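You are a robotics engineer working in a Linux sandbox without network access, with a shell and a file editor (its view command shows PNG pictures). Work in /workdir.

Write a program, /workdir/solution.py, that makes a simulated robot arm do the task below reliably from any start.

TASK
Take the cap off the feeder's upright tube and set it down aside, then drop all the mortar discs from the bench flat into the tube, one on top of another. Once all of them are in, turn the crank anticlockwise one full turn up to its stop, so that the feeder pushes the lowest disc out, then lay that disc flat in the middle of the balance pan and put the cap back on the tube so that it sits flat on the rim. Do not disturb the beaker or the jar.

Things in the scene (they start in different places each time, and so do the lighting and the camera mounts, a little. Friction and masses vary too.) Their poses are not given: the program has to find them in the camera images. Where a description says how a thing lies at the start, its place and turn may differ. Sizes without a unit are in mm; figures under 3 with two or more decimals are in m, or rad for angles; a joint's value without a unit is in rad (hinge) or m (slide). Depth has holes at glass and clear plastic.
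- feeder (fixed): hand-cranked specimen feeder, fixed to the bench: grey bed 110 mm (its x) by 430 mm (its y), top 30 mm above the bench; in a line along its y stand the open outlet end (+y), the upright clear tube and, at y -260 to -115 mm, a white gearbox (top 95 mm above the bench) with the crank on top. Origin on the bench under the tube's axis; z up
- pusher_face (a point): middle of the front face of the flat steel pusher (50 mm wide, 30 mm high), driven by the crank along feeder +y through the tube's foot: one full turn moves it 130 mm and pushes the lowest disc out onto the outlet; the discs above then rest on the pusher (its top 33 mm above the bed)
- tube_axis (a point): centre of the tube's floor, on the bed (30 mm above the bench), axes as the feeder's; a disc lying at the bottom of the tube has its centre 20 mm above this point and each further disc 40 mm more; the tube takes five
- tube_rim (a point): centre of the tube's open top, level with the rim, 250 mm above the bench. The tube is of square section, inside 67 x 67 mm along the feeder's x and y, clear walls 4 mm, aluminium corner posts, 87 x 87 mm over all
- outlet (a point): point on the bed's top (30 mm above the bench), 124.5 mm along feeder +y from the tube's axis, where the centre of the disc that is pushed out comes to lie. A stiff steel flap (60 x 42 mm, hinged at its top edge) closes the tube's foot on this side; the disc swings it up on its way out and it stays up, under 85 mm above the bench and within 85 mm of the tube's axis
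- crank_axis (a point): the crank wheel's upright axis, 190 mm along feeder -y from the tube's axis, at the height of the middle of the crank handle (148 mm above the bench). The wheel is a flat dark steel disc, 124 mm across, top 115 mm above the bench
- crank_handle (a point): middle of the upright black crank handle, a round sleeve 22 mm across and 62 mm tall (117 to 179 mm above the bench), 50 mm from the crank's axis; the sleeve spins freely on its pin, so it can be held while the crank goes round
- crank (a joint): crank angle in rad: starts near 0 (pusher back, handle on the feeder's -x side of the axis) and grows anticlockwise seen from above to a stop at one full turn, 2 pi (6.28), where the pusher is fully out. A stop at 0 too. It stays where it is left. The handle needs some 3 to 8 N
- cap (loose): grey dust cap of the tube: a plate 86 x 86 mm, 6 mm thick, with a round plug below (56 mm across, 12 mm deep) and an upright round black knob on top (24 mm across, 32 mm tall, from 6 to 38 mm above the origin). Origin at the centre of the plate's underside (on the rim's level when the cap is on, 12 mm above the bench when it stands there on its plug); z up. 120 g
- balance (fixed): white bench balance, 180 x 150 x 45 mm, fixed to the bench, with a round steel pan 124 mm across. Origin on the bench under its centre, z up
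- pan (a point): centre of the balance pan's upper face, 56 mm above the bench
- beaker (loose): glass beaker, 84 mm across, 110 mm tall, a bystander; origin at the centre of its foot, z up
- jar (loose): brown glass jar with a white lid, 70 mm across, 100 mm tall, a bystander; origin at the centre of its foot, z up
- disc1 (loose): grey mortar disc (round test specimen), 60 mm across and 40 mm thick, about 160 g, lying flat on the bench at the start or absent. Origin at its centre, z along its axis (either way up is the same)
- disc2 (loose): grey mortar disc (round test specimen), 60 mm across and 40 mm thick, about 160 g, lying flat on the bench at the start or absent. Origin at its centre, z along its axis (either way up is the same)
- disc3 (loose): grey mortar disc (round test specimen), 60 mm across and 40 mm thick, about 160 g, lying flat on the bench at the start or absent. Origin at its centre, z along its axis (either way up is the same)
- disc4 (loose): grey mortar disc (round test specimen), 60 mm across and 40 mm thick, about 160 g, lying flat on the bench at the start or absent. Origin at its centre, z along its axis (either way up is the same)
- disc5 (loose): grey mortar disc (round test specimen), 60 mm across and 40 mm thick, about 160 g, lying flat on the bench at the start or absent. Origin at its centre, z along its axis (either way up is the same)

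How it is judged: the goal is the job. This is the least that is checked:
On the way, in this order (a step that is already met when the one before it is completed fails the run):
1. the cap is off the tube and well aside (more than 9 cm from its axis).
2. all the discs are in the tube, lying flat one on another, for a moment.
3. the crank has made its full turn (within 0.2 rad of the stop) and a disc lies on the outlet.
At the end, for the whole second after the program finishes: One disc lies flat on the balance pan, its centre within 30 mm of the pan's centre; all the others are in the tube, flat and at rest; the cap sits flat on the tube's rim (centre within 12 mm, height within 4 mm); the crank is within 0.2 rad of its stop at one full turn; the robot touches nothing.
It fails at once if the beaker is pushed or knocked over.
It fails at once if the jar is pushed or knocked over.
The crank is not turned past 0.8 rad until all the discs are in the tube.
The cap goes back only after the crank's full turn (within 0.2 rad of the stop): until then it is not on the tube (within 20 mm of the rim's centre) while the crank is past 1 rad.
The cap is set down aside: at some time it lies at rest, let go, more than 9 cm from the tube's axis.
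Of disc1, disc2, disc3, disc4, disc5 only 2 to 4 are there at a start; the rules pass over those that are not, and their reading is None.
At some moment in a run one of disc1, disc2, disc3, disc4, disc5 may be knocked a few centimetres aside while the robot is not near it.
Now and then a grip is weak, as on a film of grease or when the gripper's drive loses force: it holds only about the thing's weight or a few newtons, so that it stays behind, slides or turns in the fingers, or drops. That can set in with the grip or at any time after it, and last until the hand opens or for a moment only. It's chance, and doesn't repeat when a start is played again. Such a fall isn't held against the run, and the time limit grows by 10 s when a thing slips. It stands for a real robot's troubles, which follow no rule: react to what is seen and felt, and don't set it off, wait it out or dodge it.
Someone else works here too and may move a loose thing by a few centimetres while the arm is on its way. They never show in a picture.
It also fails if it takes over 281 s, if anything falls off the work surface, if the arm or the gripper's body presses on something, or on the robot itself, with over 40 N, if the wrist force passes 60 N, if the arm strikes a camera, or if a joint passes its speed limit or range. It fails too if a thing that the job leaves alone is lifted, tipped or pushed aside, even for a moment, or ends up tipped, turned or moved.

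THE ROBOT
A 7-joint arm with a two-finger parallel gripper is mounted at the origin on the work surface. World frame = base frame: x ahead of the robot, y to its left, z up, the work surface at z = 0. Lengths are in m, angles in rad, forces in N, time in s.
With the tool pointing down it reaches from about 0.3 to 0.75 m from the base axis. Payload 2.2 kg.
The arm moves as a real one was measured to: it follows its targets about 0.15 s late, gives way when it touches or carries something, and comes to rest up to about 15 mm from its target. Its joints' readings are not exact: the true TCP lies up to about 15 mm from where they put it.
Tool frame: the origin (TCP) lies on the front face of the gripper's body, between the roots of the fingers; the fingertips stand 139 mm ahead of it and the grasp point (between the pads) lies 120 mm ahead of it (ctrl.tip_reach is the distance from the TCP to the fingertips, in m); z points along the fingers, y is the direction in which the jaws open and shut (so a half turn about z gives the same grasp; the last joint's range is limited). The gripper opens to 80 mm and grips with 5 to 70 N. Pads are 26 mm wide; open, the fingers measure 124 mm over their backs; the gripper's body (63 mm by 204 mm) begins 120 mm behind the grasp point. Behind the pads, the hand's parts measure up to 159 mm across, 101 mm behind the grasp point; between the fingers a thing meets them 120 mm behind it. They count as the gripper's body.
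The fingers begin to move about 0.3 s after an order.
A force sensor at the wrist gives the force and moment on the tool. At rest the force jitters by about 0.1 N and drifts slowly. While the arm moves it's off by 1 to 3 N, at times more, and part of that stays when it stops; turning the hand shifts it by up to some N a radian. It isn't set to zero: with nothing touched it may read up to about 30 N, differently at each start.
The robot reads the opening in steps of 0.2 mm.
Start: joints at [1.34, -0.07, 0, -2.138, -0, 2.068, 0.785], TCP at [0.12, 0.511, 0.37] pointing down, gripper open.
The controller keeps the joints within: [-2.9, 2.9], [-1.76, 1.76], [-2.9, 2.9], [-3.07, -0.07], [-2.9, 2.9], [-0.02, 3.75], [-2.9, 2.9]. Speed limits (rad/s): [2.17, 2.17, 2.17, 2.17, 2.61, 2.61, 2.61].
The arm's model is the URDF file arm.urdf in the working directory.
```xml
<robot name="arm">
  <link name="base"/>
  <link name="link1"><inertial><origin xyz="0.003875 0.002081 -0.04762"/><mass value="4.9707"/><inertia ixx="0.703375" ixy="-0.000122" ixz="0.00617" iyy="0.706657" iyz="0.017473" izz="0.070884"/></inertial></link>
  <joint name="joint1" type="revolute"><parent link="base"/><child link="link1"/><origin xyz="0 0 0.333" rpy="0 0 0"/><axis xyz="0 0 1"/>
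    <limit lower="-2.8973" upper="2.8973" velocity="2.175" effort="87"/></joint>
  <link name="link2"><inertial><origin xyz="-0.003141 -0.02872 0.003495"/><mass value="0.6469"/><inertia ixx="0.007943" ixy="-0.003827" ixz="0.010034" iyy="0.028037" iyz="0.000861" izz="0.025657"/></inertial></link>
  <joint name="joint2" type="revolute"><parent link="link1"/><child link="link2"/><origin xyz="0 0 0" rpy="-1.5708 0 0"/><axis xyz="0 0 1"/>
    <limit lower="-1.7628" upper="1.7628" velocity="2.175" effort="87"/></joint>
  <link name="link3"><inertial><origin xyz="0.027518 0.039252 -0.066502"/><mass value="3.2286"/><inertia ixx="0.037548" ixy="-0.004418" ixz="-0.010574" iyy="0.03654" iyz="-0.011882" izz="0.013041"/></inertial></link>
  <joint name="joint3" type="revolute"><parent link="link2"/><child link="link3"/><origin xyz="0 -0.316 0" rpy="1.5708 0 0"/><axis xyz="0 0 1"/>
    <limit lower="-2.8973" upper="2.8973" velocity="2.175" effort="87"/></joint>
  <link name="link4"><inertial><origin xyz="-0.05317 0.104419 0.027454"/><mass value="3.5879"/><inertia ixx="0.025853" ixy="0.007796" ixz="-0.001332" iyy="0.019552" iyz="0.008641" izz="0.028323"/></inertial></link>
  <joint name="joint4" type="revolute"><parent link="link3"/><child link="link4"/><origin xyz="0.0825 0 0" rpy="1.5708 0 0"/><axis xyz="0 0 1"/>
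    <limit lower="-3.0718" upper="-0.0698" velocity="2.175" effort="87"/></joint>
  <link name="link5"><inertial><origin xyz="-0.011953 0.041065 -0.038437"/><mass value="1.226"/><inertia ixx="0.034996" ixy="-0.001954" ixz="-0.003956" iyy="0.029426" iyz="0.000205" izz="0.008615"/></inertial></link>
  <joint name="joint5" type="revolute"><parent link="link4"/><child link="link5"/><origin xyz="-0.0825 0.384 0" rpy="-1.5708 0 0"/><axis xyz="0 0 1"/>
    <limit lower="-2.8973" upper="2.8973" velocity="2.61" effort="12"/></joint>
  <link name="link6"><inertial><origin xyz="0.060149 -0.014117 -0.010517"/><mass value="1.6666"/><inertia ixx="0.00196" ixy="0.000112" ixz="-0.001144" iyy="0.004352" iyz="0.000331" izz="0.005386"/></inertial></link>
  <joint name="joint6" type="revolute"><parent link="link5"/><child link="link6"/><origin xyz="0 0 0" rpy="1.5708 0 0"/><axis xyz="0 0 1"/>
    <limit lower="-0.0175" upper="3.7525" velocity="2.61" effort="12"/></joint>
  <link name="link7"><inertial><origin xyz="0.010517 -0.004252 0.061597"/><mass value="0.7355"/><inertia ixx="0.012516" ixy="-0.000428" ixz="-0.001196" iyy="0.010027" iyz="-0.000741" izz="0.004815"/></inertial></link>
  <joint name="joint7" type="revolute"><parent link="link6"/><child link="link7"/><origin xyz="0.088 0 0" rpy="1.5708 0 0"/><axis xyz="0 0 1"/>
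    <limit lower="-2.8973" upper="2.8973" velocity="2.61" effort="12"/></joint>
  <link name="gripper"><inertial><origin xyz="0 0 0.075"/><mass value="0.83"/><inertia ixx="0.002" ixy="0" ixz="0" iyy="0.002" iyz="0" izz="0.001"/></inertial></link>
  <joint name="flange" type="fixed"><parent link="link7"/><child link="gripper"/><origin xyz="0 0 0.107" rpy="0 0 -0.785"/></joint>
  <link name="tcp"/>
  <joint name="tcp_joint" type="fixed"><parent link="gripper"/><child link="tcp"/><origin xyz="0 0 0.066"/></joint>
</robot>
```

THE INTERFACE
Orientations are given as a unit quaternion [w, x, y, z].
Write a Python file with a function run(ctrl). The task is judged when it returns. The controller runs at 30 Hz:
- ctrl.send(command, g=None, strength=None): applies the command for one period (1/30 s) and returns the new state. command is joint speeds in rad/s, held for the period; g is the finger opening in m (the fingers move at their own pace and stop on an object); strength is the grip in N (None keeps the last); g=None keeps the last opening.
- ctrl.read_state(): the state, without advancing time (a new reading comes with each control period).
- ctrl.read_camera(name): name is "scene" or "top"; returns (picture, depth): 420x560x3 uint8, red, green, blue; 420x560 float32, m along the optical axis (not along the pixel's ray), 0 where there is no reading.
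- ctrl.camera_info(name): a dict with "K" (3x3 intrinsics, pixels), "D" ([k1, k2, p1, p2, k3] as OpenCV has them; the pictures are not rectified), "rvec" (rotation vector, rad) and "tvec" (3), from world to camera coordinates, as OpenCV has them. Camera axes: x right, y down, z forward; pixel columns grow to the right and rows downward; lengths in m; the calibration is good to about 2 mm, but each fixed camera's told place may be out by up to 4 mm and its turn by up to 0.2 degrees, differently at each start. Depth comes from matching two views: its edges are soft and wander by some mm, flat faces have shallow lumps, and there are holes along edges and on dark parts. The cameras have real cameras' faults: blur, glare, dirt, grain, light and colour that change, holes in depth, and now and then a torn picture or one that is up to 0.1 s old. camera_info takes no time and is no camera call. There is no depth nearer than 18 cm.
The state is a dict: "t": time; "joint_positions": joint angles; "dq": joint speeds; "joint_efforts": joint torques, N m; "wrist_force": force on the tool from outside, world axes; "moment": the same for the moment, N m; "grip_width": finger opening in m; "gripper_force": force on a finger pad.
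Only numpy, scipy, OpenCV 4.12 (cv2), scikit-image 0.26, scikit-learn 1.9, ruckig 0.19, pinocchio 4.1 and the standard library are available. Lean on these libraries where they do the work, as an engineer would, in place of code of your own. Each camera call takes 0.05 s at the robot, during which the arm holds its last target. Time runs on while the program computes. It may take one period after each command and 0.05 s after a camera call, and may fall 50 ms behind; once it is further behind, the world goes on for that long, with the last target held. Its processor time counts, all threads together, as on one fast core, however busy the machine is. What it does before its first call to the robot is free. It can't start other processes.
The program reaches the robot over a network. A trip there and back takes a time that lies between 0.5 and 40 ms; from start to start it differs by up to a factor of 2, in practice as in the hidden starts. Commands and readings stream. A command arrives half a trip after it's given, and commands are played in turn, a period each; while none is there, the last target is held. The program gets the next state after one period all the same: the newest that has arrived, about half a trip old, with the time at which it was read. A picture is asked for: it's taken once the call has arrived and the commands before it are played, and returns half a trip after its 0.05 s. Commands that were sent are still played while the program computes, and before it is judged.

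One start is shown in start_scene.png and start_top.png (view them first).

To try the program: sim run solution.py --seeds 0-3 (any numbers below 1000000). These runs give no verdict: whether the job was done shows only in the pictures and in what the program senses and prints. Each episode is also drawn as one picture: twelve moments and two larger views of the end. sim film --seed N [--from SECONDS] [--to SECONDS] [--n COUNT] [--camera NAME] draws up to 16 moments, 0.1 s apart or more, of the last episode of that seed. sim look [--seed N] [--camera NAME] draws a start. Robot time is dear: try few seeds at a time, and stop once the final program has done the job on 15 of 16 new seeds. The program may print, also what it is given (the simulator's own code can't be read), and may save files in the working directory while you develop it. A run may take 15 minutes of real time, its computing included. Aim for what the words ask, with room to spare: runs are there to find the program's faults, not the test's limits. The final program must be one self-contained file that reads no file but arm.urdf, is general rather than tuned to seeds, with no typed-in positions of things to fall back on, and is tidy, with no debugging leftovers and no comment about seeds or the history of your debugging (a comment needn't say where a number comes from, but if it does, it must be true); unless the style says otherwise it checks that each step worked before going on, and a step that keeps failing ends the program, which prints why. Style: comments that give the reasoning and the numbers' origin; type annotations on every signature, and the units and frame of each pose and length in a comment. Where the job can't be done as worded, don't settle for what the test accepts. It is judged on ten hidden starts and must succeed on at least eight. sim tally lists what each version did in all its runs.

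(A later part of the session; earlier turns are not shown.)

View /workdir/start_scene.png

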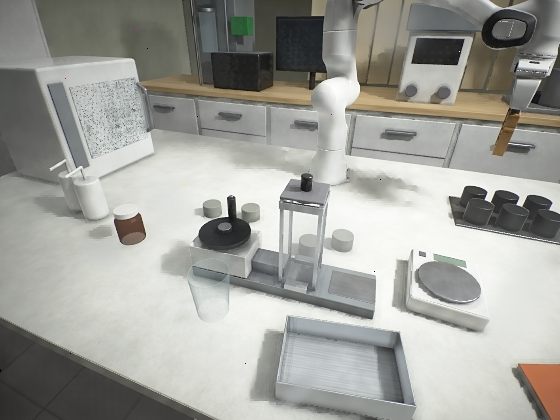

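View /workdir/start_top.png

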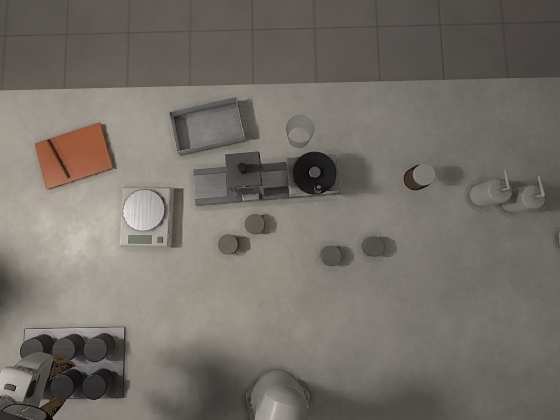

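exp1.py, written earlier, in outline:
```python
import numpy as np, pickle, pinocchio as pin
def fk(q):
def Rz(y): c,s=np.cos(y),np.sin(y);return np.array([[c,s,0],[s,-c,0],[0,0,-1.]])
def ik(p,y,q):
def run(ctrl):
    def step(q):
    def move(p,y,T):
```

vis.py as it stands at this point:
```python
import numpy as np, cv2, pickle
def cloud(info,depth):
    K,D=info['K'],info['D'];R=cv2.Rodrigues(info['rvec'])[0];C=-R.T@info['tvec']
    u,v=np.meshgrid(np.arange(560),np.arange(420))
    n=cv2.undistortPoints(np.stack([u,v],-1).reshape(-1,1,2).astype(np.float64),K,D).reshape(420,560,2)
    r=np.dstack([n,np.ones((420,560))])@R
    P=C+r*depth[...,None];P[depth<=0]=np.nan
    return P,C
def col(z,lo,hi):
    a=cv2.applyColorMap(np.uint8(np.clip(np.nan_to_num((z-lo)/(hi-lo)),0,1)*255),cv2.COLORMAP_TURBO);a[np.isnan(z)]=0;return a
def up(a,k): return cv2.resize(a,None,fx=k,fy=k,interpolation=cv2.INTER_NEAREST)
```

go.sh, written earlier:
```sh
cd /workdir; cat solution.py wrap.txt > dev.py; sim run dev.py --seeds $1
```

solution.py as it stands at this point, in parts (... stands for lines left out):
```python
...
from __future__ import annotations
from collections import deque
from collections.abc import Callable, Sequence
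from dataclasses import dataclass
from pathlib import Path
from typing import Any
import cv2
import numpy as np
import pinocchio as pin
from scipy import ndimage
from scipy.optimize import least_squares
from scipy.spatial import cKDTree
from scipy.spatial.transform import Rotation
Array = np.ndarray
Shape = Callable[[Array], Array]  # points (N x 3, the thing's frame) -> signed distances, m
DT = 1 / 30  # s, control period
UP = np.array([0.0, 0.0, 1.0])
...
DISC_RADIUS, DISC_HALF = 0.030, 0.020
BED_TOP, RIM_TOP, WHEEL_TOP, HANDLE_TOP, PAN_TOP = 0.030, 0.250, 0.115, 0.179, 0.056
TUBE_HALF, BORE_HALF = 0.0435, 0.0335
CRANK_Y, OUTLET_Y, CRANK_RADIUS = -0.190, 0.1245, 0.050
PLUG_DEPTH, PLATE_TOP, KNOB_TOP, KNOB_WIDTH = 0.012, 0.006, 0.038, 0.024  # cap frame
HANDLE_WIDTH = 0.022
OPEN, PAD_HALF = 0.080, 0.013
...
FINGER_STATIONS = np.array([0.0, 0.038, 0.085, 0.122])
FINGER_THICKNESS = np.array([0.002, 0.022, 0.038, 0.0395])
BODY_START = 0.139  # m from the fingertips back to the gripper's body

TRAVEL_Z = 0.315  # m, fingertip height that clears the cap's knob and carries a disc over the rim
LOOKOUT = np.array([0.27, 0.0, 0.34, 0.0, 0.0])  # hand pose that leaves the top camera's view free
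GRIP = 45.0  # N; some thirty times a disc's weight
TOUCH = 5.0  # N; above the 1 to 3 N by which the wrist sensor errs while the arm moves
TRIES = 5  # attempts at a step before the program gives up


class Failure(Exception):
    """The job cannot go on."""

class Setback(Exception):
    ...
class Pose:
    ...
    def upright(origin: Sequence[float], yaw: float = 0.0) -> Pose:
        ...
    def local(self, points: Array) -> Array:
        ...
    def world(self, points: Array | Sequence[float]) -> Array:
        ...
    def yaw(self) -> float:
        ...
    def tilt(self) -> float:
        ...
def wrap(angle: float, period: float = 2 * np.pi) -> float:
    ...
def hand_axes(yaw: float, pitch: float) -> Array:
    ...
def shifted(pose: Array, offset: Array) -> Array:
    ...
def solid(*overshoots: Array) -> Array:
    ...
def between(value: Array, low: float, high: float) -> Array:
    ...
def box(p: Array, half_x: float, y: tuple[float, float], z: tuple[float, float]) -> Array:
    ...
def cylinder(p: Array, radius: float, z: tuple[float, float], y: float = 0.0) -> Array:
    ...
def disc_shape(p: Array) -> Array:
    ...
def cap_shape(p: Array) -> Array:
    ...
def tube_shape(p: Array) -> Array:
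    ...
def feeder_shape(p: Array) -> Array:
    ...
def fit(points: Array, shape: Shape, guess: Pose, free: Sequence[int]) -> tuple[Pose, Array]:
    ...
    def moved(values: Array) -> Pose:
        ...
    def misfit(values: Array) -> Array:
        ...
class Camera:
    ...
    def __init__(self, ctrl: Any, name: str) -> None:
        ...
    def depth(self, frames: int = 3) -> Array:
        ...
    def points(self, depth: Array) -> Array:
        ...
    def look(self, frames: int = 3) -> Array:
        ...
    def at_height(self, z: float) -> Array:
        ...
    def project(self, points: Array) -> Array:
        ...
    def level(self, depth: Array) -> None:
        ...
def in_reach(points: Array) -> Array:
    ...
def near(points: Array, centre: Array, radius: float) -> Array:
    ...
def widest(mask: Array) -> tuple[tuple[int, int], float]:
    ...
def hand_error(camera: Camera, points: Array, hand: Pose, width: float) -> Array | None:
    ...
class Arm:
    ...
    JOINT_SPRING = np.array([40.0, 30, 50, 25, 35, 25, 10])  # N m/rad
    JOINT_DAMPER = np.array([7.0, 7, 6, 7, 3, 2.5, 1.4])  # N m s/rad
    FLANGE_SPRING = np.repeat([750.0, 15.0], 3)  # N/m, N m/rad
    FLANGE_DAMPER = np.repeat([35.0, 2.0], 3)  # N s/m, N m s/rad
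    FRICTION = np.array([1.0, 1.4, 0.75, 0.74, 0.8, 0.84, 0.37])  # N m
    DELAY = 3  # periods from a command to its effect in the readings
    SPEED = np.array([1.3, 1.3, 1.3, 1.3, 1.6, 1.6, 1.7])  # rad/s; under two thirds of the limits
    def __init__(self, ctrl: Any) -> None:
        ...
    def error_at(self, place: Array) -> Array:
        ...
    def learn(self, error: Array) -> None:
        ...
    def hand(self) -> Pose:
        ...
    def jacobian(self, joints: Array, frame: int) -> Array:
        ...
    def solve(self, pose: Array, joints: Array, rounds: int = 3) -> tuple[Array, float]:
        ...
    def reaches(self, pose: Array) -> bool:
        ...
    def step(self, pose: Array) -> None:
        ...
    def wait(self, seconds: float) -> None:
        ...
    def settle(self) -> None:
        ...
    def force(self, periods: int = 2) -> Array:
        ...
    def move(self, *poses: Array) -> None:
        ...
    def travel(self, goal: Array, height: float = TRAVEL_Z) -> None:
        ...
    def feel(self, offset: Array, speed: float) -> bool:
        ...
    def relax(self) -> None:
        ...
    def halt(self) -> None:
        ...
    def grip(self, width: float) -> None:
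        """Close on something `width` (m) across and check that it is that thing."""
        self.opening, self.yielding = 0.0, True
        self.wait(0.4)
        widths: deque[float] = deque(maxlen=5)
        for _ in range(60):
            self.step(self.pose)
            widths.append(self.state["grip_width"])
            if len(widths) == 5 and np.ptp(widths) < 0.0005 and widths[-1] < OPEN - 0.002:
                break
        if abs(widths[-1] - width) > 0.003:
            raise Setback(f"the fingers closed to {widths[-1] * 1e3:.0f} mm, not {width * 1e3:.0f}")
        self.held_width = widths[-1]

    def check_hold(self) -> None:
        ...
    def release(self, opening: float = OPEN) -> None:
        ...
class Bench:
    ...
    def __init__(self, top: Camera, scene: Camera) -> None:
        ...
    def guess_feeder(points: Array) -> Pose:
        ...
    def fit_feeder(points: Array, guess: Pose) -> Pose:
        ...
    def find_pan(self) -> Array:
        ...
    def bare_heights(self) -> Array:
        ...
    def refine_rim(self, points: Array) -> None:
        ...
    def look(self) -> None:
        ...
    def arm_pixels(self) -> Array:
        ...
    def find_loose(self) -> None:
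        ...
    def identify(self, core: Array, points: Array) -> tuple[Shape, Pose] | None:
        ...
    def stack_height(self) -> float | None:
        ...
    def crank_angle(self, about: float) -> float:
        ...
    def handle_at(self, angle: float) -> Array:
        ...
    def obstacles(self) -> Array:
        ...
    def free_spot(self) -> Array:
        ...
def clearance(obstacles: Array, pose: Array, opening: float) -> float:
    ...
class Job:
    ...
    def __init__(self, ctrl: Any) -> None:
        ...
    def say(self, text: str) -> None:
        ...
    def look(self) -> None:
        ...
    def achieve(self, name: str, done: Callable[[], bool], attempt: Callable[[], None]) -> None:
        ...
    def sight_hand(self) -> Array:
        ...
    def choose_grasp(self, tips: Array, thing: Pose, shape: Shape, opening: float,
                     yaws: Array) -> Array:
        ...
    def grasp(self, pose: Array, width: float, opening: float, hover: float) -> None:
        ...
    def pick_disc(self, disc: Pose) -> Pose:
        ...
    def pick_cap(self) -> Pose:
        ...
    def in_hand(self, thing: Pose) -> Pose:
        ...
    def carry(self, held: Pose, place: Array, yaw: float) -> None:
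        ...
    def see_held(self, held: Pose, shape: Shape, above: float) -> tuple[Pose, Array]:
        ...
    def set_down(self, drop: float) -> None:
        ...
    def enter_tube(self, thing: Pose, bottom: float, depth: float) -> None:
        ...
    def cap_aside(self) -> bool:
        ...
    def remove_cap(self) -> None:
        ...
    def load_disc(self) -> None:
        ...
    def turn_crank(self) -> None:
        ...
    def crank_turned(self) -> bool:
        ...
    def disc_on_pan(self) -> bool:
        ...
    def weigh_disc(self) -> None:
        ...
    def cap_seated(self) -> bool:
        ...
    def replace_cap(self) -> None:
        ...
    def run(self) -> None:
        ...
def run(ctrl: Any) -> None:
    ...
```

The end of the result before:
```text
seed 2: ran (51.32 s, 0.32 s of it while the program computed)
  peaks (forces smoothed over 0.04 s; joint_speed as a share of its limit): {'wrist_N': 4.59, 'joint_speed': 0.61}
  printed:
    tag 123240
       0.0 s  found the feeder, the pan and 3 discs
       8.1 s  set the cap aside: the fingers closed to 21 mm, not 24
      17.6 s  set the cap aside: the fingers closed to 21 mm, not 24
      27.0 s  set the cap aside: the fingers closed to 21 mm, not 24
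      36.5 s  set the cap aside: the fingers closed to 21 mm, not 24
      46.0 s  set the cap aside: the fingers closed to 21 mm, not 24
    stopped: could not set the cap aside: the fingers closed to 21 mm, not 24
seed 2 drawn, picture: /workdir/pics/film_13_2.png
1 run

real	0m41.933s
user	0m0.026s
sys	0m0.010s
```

```bash
cd /workdir; cat > lg.py <<'E'
import pickle,sys,numpy as np,glob
from exp1 import fk
np.set_printoptions(precision=1,suppress=True,linewidth=160)
d=pickle.load(open(f'logs/{sys.argv[1]}/log.pk','rb'));a,b=map(float,sys.argv[2:4]);k=int(sys.argv[4]) if len(sys.argv)>4 else 1
for c,g,s in d['log'][::k]:
    if a<=s['t']<=b: print(f"{s['t']:.2f}",fk(s['joint_positions'])[0]*1e3,s['wrist_force'],(s['moment']*100),g,round(s['grip_width']*1e3,1),round(s['gripper_force'],1))
E
python3 lg.py 123240 3 9 3
```

```text
3.05 [425.8 141.3 316.4] [ 0.  -5.1 -7.9] [ 9.5  7.  -2.9] 0.08 80.0 0.0
3.15 [458.5 104.4 316.4] [ 0.8 -3.7 -7. ] [10.1  0.6 -2.5] 0.08 80.0 0.0
3.25 [488.6  70.6 316.2] [-1.4 -3.3 -8.4] [ 8.8 -0.1 -2.6] 0.08 80.0 0.0
3.35 [515.2  40.5 316.2] [ 1.5 -4.6 -7.1] [ 6.7 -3.5 -2.4] 0.08 80.0 0.0
3.45 [536.2  14.9 316.4] [-0.2 -1.8 -8. ] [ 5.1 -1.9 -1.7] 0.08 80.0 0.0
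3.55 [552.8  -5.5 316.9] [ 1.  -2.5 -8.4] [ 7.4 -4.4 -1.9] 0.08 80.0 0.0
3.65 [565.2 -20.7 317.1] [ 0.3 -4.4 -8.4] [ 8.  -3.7 -2.4] 0.08 80.0 0.0
3.75 [573.4 -30.9 317. ] [-0.4 -2.8 -7.8] [ 8.9 -3.6 -3.9] 0.08 80.0 0.0
3.85 [577.8 -36.7 316.8] [-0.5 -2.8 -7.3] [ 9.9 -1.9 -0.7] 0.08 80.0 0.0
3.95 [579.2 -39.  316.7] [-0.1 -2.5 -8.2] [14.2  1.1 -1.8] 0.08 80.0 0.0
4.05 [579.2 -39.2 316.7] [-0.4 -2.6 -8.5] [17.4  4.  -1.1] 0.08 80.0 0.0
4.15 [578.8 -39.1 316.5] [-0.8 -2.4 -8.3] [18.6  4.7 -1.1] 0.08 80.0 0.0
4.25 [578.5 -39.1 316.4] [-0.6 -2.4 -8.3] [17.6  4.3 -1.9] 0.08 80.0 0.0
4.35 [578.3 -39.  316.5] [-0.6 -2.4 -8.4] [18.8  5.1 -2.7] 0.08 80.0 0.0
4.45 [578.2 -39.  316.8] [-0.2 -2.  -8.1] [18.8  2.   0. ] 0.08 80.0 0.0
4.55 [578.2 -39.  317.1] [-0.4 -2.2 -8.1] [16.9  5.5  0.8] 0.08 80.0 0.0
4.89 [578.2 -38.9 317.1] [-0.3 -2.4 -8.2] [17.1  3.9  0.2] 0.08 80.0 0.0
4.99 [578.8 -39.3 317.9] [ -1.1  -1.9 -10.3] [25.1 10.1  0.3] 0.08 80.0 0.0
5.09 [579.7 -42.4 323. ] [-0.2 -3.  -9.5] [18.1  4.  -0.1] 0.08 80.0 0.0
5.19 [579.7 -45.1 326.6] [-0.5 -3.1 -7.9] [10.6  6.  -1.4] 0.08 80.0 0.0
5.29 [579.6 -45.2 326.3] [-0.8 -2.4 -8.6] [14.   4.7 -1.4] 0.08 80.0 0.0
5.39 [579.6 -45.2 325.7] [-0.9 -2.2 -8.6] [17.   5.6 -2.3] 0.08 80.0 0.0
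5.49 [579.6 -45.1 325.4] [-0.9 -2.3 -8.4] [17.7  5.1 -0.2] 0.08 80.0 0.0
5.59 [579.6 -44.9 325.4] [-1.  -2.1 -8.3] [19.4  3.6 -0.9] 0.08 80.0 0.0
5.69 [579.6 -44.9 325.4] [-0.8 -2.3 -8.2] [17.2  4.4 -1.4] 0.08 80.0 0.0
5.79 [579.5 -44.9 325. ] [-0.5 -2.1 -7.8] [16.2  0.5 -2.8] 0.08 80.0 0.0
5.89 [578.8 -44.8 321.8] [-0.2 -3.1 -7.8] [18.9  5.1 -1. ] 0.08 80.0 0.0
5.99 [578.7 -44.8 315.9] [-0.7 -2.3 -8.8] [19.1  4.7 -1.6] 0.08 80.0 0.0
6.09 [578.7 -44.8 310.2] [-1.2 -2.6 -8.4] [18.4  5.4  0. ] 0.08 80.0 0.0
6.19 [578.8 -44.8 305.3] [-0.8 -2.4 -8.4] [18.5  3.3 -0.9] 0.08 80.0 0.0
6.29 [578.8 -44.8 300.5] [-0.3 -2.7 -8.5] [18.3  3.7 -0.9] 0.08 80.0 0.0
6.39 [578.8 -44.9 295.6] [-0.9 -2.2 -9.2] [18.2  3.1 -1.2] 0.08 80.0 0.0
6.49 [578.8 -44.8 290.5] [-0.4 -2.4 -8.2] [18.4  3.9 -1.5] 0.08 80.0 0.0
6.59 [578.9 -44.8 285.4] [-0.6 -2.8 -8.7] [18.7  3.2 -0.2] 0.08 80.0 0.0
6.69 [579.  -44.8 280.2] [-0.5 -2.4 -9.3] [19.1  4.7 -0.2] 0.08 80.0 0.0
6.79 [579.  -44.9 275.2] [ 0.1 -2.  -8.5] [18.7  5.5 -1.8] 0.08 80.0 0.0
6.89 [579.1 -44.9 270.5] [-0.4 -2.5 -8.2] [19.4  5.9 -0.9] 0.08 80.0 0.0
6.99 [579.2 -44.8 268.5] [-0.6 -2.5 -8.9] [20.7  3.7 -1.7] 0.08 80.0 0.0
7.09 [579.5 -44.9 269. ] [-0.8 -2.5 -8.3] [18.6  6.3 -1.5] 0.0 80.0 0.0
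7.19 [579.7 -44.9 269.1] [-0.7 -2.4 -8.4] [18.   4.9 -0.1] 0.0 80.0 0.0
7.29 [579.7 -44.9 269.1] [-1.  -2.5 -8.1] [17.3  3.9 -2.4] 0.0 80.0 0.0
7.39 [579.7 -44.9 269.1] [-1.  -2.3 -8.2] [18.5  5.2 -1.8] 0.0 76.6 0.0
7.49 [579.7 -44.9 269.1] [-0.9 -2.3 -8.3] [18.2  3.  -1.9] 0.0 67.6 0.0
7.59 [579.7 -44.9 269.1] [-0.9 -2.3 -8.3] [18.2  4.  -1.1] 0.0 57.7 0.0
7.69 [579.7 -44.9 269.1] [-1.  -2.4 -8.3] [19.   4.8 -1.1] 0.0 47.8 0.0
7.79 [579.6 -44.9 269.1] [-0.9 -2.3 -8.3] [19.4  3.4 -0.4] 0.0 37.6 0.0
7.89 [579.7 -44.9 269.2] [-0.9 -2.5 -8.4] [18.   4.2 -0.7] 0.0 27.7 0.0
7.99 [579.7 -44.8 269.2] [-1.6 -2.6 -7. ] [10.3 23.  -2.6] 0.0 20.8 45.0
8.09 [579.7 -44.9 269.2] [-1.4 -2.8 -6.8] [-11.3  23.7  -3.3] 0.0 20.8 45.0
8.19 [579.7 -44.9 269.2] [-1.2 -2.9 -7. ] [-4.9 23.8 -1.8] 0.08 20.8 45.0
8.29 [579.7 -44.9 269.2] [-1.3 -2.7 -7. ] [-0.7 21.1 -1.7] 0.08 20.8 45.0
8.39 [579.7 -44.9 269.2] [-1.3 -2.9 -7. ] [-5.3 23.6 -2.6] 0.08 20.8 45.0
8.49 [579.7 -44.9 269.2] [-0.5 -2.4 -8.8] [19.7  4.6 -0.6] 0.08 24.3 0.1
8.59 [579.7 -44.9 269.2] [-0.6 -2.5 -8.7] [18.4  5.  -0.9] 0.08 33.2 0.0
8.69 [579.7 -44.9 269.2] [-0.7 -2.7 -8.1] [16.5  4.7 -0.9] 0.08 43.2 0.0
8.79 [579.7 -44.9 269.2] [-0.6 -2.7 -8.3] [17.4  4.3  0.5] 0.08 53.1 0.0
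8.89 [579.7 -44.9 269.2] [-0.6 -2.5 -8.5] [18.3  5.7 -1.3] 0.08 63.0 0.0
8.99 [579.7 -44.9 269.2] [-0.7 -2.5 -8.4] [19.1  4.8 -0.8] 0.08 73.2 0.0
```

```bash
cd /workdir; python3 - <<'E'
s=open('solution.py').read()
s=s.replace("""        if abs(widths[-1] - width) > 0.003:
""","""        print('DBG width',widths[-1])
        if abs(widths[-1] + PAD_GIVE - width) > 0.003:
""")
s=s.replace("TOUCH = 5.0","PAD_GIVE = 0.003  # m by which the opening reads less than a thing's width at that grip\nTOUCH = 5.0")
open('solution.py','w').write(s)
E
time bash go.sh 2
```

```text
seed 2: ran (135.47 s, 0.41 s of it while the program computed)
  peaks (forces smoothed over 0.04 s; joint_speed as a share of its limit): {'wrist_N': 12.49, 'joint_speed': 0.68}; upsets: ['disc3 was moved 19 mm at 10.2 s', 'disc5 knocked at 55.3 s']
  printed:
    tag 123240
       0.0 s  found the feeder, the pan and 3 discs
    DBG width 0.020819
      18.0 s  done: set the cap aside
    DBG width 0.057109
      26.7 s  DBG held [ 1.7  2.9 -0.4] tilt [ 1.2 -2. ] n 543 0.99
      26.7 s  DBG rim [  0.6   0.6 243.6]
      28.9 s  DBG enter False 13.6 F [ 0.2 -0.1 -0.4] err [-0.5 -0.2 -0.9]
      32.3 s  done: load disc 1
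      32.3 s  DBG stack 0.07006998644981177
    DBG width 0.056154
      41.4 s  DBG held [0.2 3.2 0.7] tilt [ 1.  -1.6] n 533 0.99
      41.4 s  DBG rim [  0.4   0.6 244.2]
      43.7 s  DBG enter False 12.3 F [-0.2  0.1 -0.6] err [-0.6 -0.3 -0.9]
      47.2 s  done: load disc 2
      47.2 s  DBG stack 0.10990742265493014
    DBG width 0.058446000000000005
      53.7 s  load disc 3: it slipped out of the fingers
    DBG width 0.056154
      66.0 s  DBG held [1.7 3.4 3.3] tilt [ 1.1 -1. ] n 546 0.97
      66.0 s  DBG rim [  0.3   0.6 244.1]
      68.0 s  DBG enter False 9.8 F [ 0.1 -0.1 -0.5] err [-0.5  0.  -0.9]
      71.6 s  done: load disc 3
      71.6 s  DBG stack 0.1502103458530405
      71.6 s  DBG crank seen 0.06
    DBG width 0.017763
      85.3 s  DBG crank 6.73 6.39 11.9
      89.3 s  DBG crank seen 6.28
      89.3 s  DBG crank seen 6.28
      89.3 s  done: turn the crank
    DBG width 0.056154
     103.4 s  done: lay the disc on the pan
    DBG width 0.019100000000000002
     112.5 s  DBG held [3.7 2.1 0.6] tilt [ 0.2 -0.3] n 408 0.96
     114.5 s  DBG enter True 6.3 F [-1.7  0.2  4.1] err [ 0.2 -0.   0.3]
     116.3 s  DBG enter True 6.3 F [-2.2  1.   4.1] err [ 0.2 -0.   0.3]
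     118.1 s  DBG enter True 6.3 F [-1.9  1.2  3.7] err [0.2 0.  0.4]
     119.9 s  DBG enter True 6.3 F [-2.1  0.6  4.2] err [ 0.2 -0.   0.4]
     121.9 s  DBG enter True 6.3 F [-1.6  0.6  4.1] err [ 0.2 -0.   0.3]
     123.9 s  DBG enter True 6.3 F [-1.8  0.6  4.1] err [ 0.2 -0.   0.4]
     125.9 s  DBG enter True 6.3 F [-1.6  1.1  4. ] err [ 0.2 -0.   0.3]
     127.8 s  DBG enter True 6.3 F [-1.3  0.8  4.6] err [ 0.2 -0.   0.3]
     129.8 s  DBG enter True 6.3 F [-1.6  0.8  4.3] err [ 0.2 -0.   0.4]
     130.1 s  put the cap back: it does not go into the tube
     133.8 s  done: put the cap back
     133.8 s  DBG cap [-0.0034  0.0037  0.2502] disc [-0.0027 -0.0003  0.0196]
seed 2 drawn, picture: /workdir/pics/film_14_2.png
1 run

real	1m45.607s
user	0m0.023s
sys	0m0.014s
```

View /workdir/pics/film_14_2.png

```bash
cd /workdir; python3 lg.py 123240 51.5 54.2 2; python3 lg.py 123240 76 86 8; cat > pic.py <<'E'
import pickle,glob,sys,numpy as np,cv2
from vis import *
def load(tag):
    d=pickle.load(open(f'logs/{tag}/log.pk','rb'));d['pics']=sum((pickle.load(open(f,'rb')) for f in sorted(glob.glob(f'logs/{tag}/p*.pk'))),[]);return d
def shots(d,n):
    o={}
    for t,m,im,dep in d['pics']:
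        if m==n: o.setdefault(t,[im,[]])[1].append(dep.astype(np.float32)*1e-4)
    return o
if __name__=='__main__':
    d=load(sys.argv[1]);n=sys.argv[2];a,b,c,e,k=map(int,sys.argv[3].split(','));o=shots(d,n);print([round(t,1) for t in o]);r=[]
    for T in sys.argv[4:]:
        t=min(o,key=lambda t:abs(t-float(T)));im,deps=o[t];P=cloud(d['info'][n],np.median(deps,0))[0]
        r.append(np.vstack([up(im[a:b,c:e,::-1],k),up(col(P[a:b,c:e,2],-.02,.32),k)]))
    cv2.imwrite('m.png',np.hstack(r))
E
python3 pic.py 123240 scene 130,230,235,325,6 26.7 66 112.5; cp m.png m2.png; python3 pic.py 123240 top 140,290,180,380,3 32 57 89
```

View /workdir/m2.png

View /workdir/m.png

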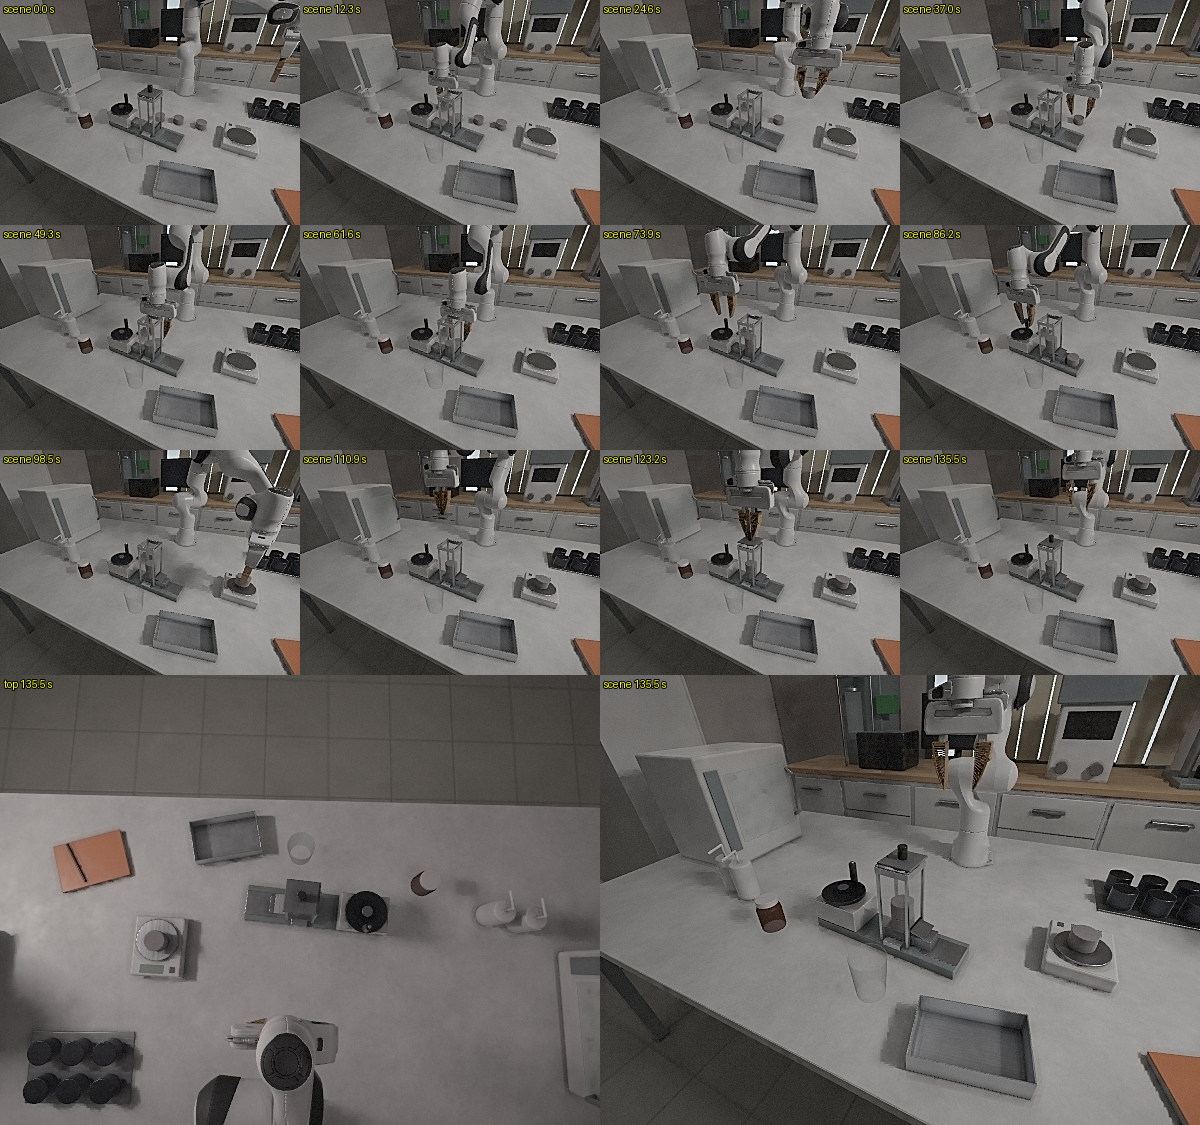

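```text
51.52 [455.7 -56.6  44.7] [-0.8 -2.1 -8.9] [21.3  2.9 -0.4] 0.08 80.0 0.0
51.58 [455.7 -56.6  41.4] [-1.  -2.2 -7.9] [21.2  2.6 -1.8] 0.08 80.0 0.0
51.65 [455.7 -56.6  38. ] [-0.7 -3.  -8.1] [19.3  3.1 -1.7] 0.08 80.0 0.0
51.72 [455.7 -56.6  34.6] [-0.9 -2.9 -7.9] [22.   3.7 -0.7] 0.08 80.0 0.0
51.78 [455.8 -56.6  31.2] [-0.8 -1.6 -8. ] [20.8  2.7 -0.2] 0.08 80.0 0.0
51.85 [455.9 -56.5  27.8] [ 0.  -1.7 -8.4] [19.8  2.7  0.5] 0.08 80.0 0.0
51.92 [455.9 -56.4  24.3] [-1.  -2.2 -7.4] [21.1  2.  -0.5] 0.08 80.0 0.0
51.98 [456.  -56.3  20.9] [-0.7 -1.9 -7.5] [20.3  2.9  0.4] 0.08 80.0 0.0
52.05 [456.  -56.3  18.2] [-0.4 -2.6 -8.8] [19.7  3.5 -0.2] 0.08 80.0 0.0
52.12 [456.  -56.3  17.1] [-0.2 -2.4 -9.1] [22.   3.8 -0.7] 0.08 80.0 0.0
52.18 [456.1 -56.3  17.2] [-0.5 -2.  -8.4] [18.6  7.5  0.4] 0.0 80.0 0.0
52.25 [456.  -56.3  17.2] [-0.3 -2.2 -8.4] [19.2  0.3  0.9] 0.0 80.0 0.0
52.32 [456.1 -56.3  17.2] [-0.5 -2.3 -8.5] [20.3  0.4  0.3] 0.0 80.0 0.0
52.38 [456.  -56.3  17.2] [-0.6 -2.2 -8.4] [21.5  2.6 -0.4] 0.0 80.0 0.0
52.45 [456.  -56.3  17.2] [-0.4 -2.2 -8.5] [21.6  2.5  0.6] 0.0 80.0 0.0
52.52 [456.1 -56.3  17.2] [-0.5 -2.2 -8.4] [20.3  2.8  1. ] 0.0 76.6 0.0
52.58 [456.  -56.3  17.2] [-0.5 -2.2 -8.4] [21.1  1.6 -1.5] 0.0 70.7 0.0
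52.65 [456.1 -56.2  17.2] [-0.6 -2.3 -8.4] [19.9  2.3  0.3] 0.0 64.4 0.0
52.72 [456.  -56.3  17.2] [-0.9 -2.6 -8.4] [5.3 6.2 5. ] 0.0 57.7 17.5
52.78 [456.  -56.3  17.1] [-0.7 -2.4 -8.6] [17.1  4.7 -1.1] 0.0 56.2 45.0
52.85 [456.  -56.3  17.2] [-0.7 -2.5 -8.6] [18.7  3.6 -0.6] 0.0 56.2 45.0
52.92 [456.1 -56.3  17.2] [-0.7 -2.1 -8.3] [28.9  7.7 -0.9] 0.0 58.3 10.0
52.98 [456.1 -56.3  17.2] [-0.6 -2.1 -8.2] [29.6  6.5 -1.6] 0.0 58.4 8.3
53.05 [456.  -56.3  17.1] [-0.7 -2.2 -8.3] [28.5  6.3 -0.6] 0.0 58.4 8.2
53.12 [456.  -56.3  17.2] [-0.7 -2.1 -8.3] [28.4  7.1  0.9] 0.0 58.4 8.2
53.18 [456.1 -56.3  17.2] [-0.7 -2.  -8.3] [28.8  6.1 -1.2] 0.0 58.4 8.2
53.25 [456.3 -56.3  17.8] [ -0.7  -2.  -10.2] [31.5  5.1 -0.7] 0.0 58.4 8.2
53.32 [456.4 -56.3  21.6] [ -1.4  -3.  -11.2] [ 4.9  4.7 -0.7] 0.0 58.4 8.2
53.38 [456.5 -56.5  31.3] [ -0.9  -3.7 -11. ] [2.8 9.2 0.3] 0.0 57.9 8.2
53.45 [457.  -56.9  48.2] [ -1.2  -2.3 -11.6] [22.2  4.4 -4.7] 0.0 52.5 0.0
53.52 [457.7 -57.1  72.5] [ -0.6  -3.  -11.5] [20.6  1.7 -0.5] 0.0 39.2 0.0
53.58 [457.8 -57.1 102.7] [ -1.2  -1.7 -10.2] [20.   1.2 -0.6] 0.0 25.8 0.0
53.65 [456.1 -57.1 132.4] [ 0.7 -0.9 -5.3] [19.7 -4.9 -0.2] 0.0 12.6 0.0
53.72 [453.4 -57.3 151.4] [ 0.2 -2.4 -4. ] [20.8  2.  -0.2] 0.0 3.2 0.0
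53.78 [451.2 -57.2 158.2] [-0.7 -1.4 -5.9] [21.5 11.1 -0.5] 0.08 0.8 0.0
53.85 [449.4 -57.  155.6] [-0.5 -1.7 -9.2] [23.8 13.9 -1.6] 0.08 0.4 0.0
53.92 [449.4 -57.1 151.2] [-1.  -1.9 -9. ] [20.5  5.6 -1.3] 0.08 0.4 0.0
53.98 [451.  -57.4 148.2] [-0.9 -2.9 -8.7] [20.6  0.3  0. ] 0.08 0.4 0.0
54.05 [452.4 -57.6 146.3] [-0.8 -2.4 -8.4] [18.6  1.5  0.1] 0.08 0.4 0.0
54.12 [453.5 -57.7 145.7] [-1.  -2.4 -9.1] [21.8 12.1  0.1] 0.08 3.8 0.0
54.18 [454.4 -57.9 146.2] [-1.4 -2.3 -8.4] [19.4  5.4 -1.2] 0.08 9.7 0.0
76.01 [ 509.3 -228.6  176. ] [-0.4 -2.  -7.8] [20.   2.  -1.8] 0.08 80.0 0.0
76.28 [ 509.6 -228.5  162.2] [-0.2 -2.1 -8.7] [19.7  2.9 -0.1] 0.08 80.0 0.0
76.54 [ 509.9 -228.3  148.8] [-0.8 -2.  -8.6] [19.5  1.9 -1.1] 0.08 80.0 0.0
76.81 [ 510.4 -228.6  147. ] [-1.1 -2.2 -8.6] [19.3  4.6 -1.5] 0.0 80.0 0.0
77.08 [ 510.4 -228.5  147. ] [-0.8 -2.1 -8.3] [19.7  2.6 -0.7] 0.0 73.7 0.0
77.34 [ 510.4 -228.5  147. ] [-0.7 -2.3 -8.4] [18.9  2.5 -0.8] 0.0 47.8 0.0
77.61 [ 510.2 -229.2  147. ] [-0.4 -3.8 -8.8] [-22.9   7.7   2. ] 0.0 21.0 3.6
77.88 [ 510.1 -229.2  147. ] [-0.7 -2.5 -8.9] [-1.6 10.9  1.1] 0.0 17.8 45.2
78.14 [ 510.1 -229.7  147.1] [-1.  -0.5 -8.8] [60.3 14.9 -0.8] 0.0 17.8 45.2
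78.41 [ 509.8 -237.   147.1] [-1.4  0.2 -9.2] [76.7 28.2  0.1] 0.0 17.8 45.2
78.67 [ 511.6 -248.6  147.2] [-2.6  0.7 -8. ] [77.4 69.1  0.1] 0.0 17.8 45.2
78.94 [ 516.2 -259.6  147.3] [-5.8  0.7 -5.8] [ 91.6 160.5   3.8] 0.0 17.8 45.2
79.21 [ 522.9 -268.6  147.5] [-7.7 -1.  -7.6] [ 26.7 198.5   5.4] 0.0 17.8 45.2
79.47 [ 536.4 -278.8  147.8] [-8.  -3.  -7.4] [-51.7 194.5   7.4] 0.0 17.8 45.2
79.74 [ 553.3 -284.   148. ] [-6.1 -5.6 -7.6] [-97.5 155.8   3.7] 0.0 17.8 45.2
80.01 [ 570.  -283.3  148.1] [-4.7 -6.7 -8.4] [-120.3  123.2    3.1] 0.0 17.8 45.2
80.28 [ 585.4 -277.3  148.3] [-3.2 -7.4 -8.5] [-106.9   66.8    1.1] 0.0 17.8 45.2
80.54 [ 598.6 -266.1  148.4] [-1.2 -6.3 -8.2] [-93.2  35.7   0.7] 0.0 17.8 45.2
80.81 [ 606.1 -253.3  148.4] [-1.  -6.8 -8.7] [-107.5   -1.4   -0.8] 0.0 17.8 45.1
81.08 [ 609.7 -239.1  148.3] [-2.  -5.7 -7.3] [-87.2  27.2  -0.5] 0.0 17.8 45.2
81.34 [ 609.  -224.6  148.2] [-1.6 -5.  -7.6] [-94.9  12.3  -1.7] 0.0 17.8 45.2
81.61 [ 604.4 -211.3  148.1] [ 0.4 -5.  -8. ] [-89.9  -2.8   0.2] 0.0 17.8 45.2
81.88 [ 596.4 -199.9  147.9] [ 0.9 -6.1 -8.6] [-88.  -23.    0.3] 0.0 17.8 45.1
82.14 [ 585.8 -191.4  147.7] [ 1.3 -5.9 -8.5] [-72.9 -48.6  -2.6] 0.0 17.8 45.1
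82.41 [ 573.3 -186.2  147.5] [ 2.2 -4.1 -8.9] [-17.2 -80.   -2.2] 0.0 17.8 45.1
82.67 [ 559.6 -184.4  147.4] [ 2.3 -2.3 -8.8] [ -6.3 -83.2  -1. ] 0.0 17.8 45.1
82.94 [ 545.4 -186.7  147.2] [ 2.  -1.2 -8.8] [ 38.9 -83.3  -1.6] 0.0 17.8 45.1
83.21 [ 532.  -193.2  147. ] [ 1.9 -0.1 -9.2] [ 67.8 -67.3  -0.9] 0.0 17.8 45.1
83.47 [ 521.1 -203.3  147. ] [ 0.9  0.7 -8.3] [ 85.3 -37.1   0.4] 0.0 17.8 45.1
83.74 [ 514.9 -213.3  146.9] [-3.3  1.7 -5.1] [120.   65.6  -0. ] 0.0 17.8 45.2
84.01 [ 513.1 -217.5  146.9] [-1.5  0.3 -6.2] [102.8  39.3   0.5] 0.0 17.8 45.2
84.28 [ 511.4 -222.7  147. ] [-0.5  0.4 -8.1] [86.3  7.4 -1.8] 0.0 17.8 45.1
84.54 [ 510.3 -227.8  147. ] [-0.9  0.1 -8. ] [79.2  3.4  0.3] 0.0 17.8 45.1
84.81 [ 509.9 -230.9  147. ] [-0.7  2.9 -8.7] [152.3   1.4  -2.1] 0.0 17.8 45.2
85.08 [ 509.8 -231.2  147.1] [-0.7  6.3 -7.8] [247.5   6.8  -1.7] 0.0 17.8 45.2
85.34 [ 509.7 -231.4  147.1] [-2.   9.3 -7.5] [319.6  25.6  -4.1] 0.0 17.8 45.2
85.61 [ 509.5 -229.1  146.6] [ 2.2 -0.  -5.1] [  29.7 -111.2   -4.5] 0.08 17.8 45.2
85.88 [ 509.9 -229.5  146.9] [ 0.3 -1.7 -8.4] [ 23.3 -22.2  -0.1] 0.08 21.4 2.4
[0, 4.6, 15.1, 20.9, 26.7, 35.1, 41.4, 50.0, 60.1, 66.0, 74.4, 92.6, 106.3, 112.5]
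[0, 18.0, 32.3, 47.2, 57.2, 71.6, 89.3, 103.4, 133.8]
```

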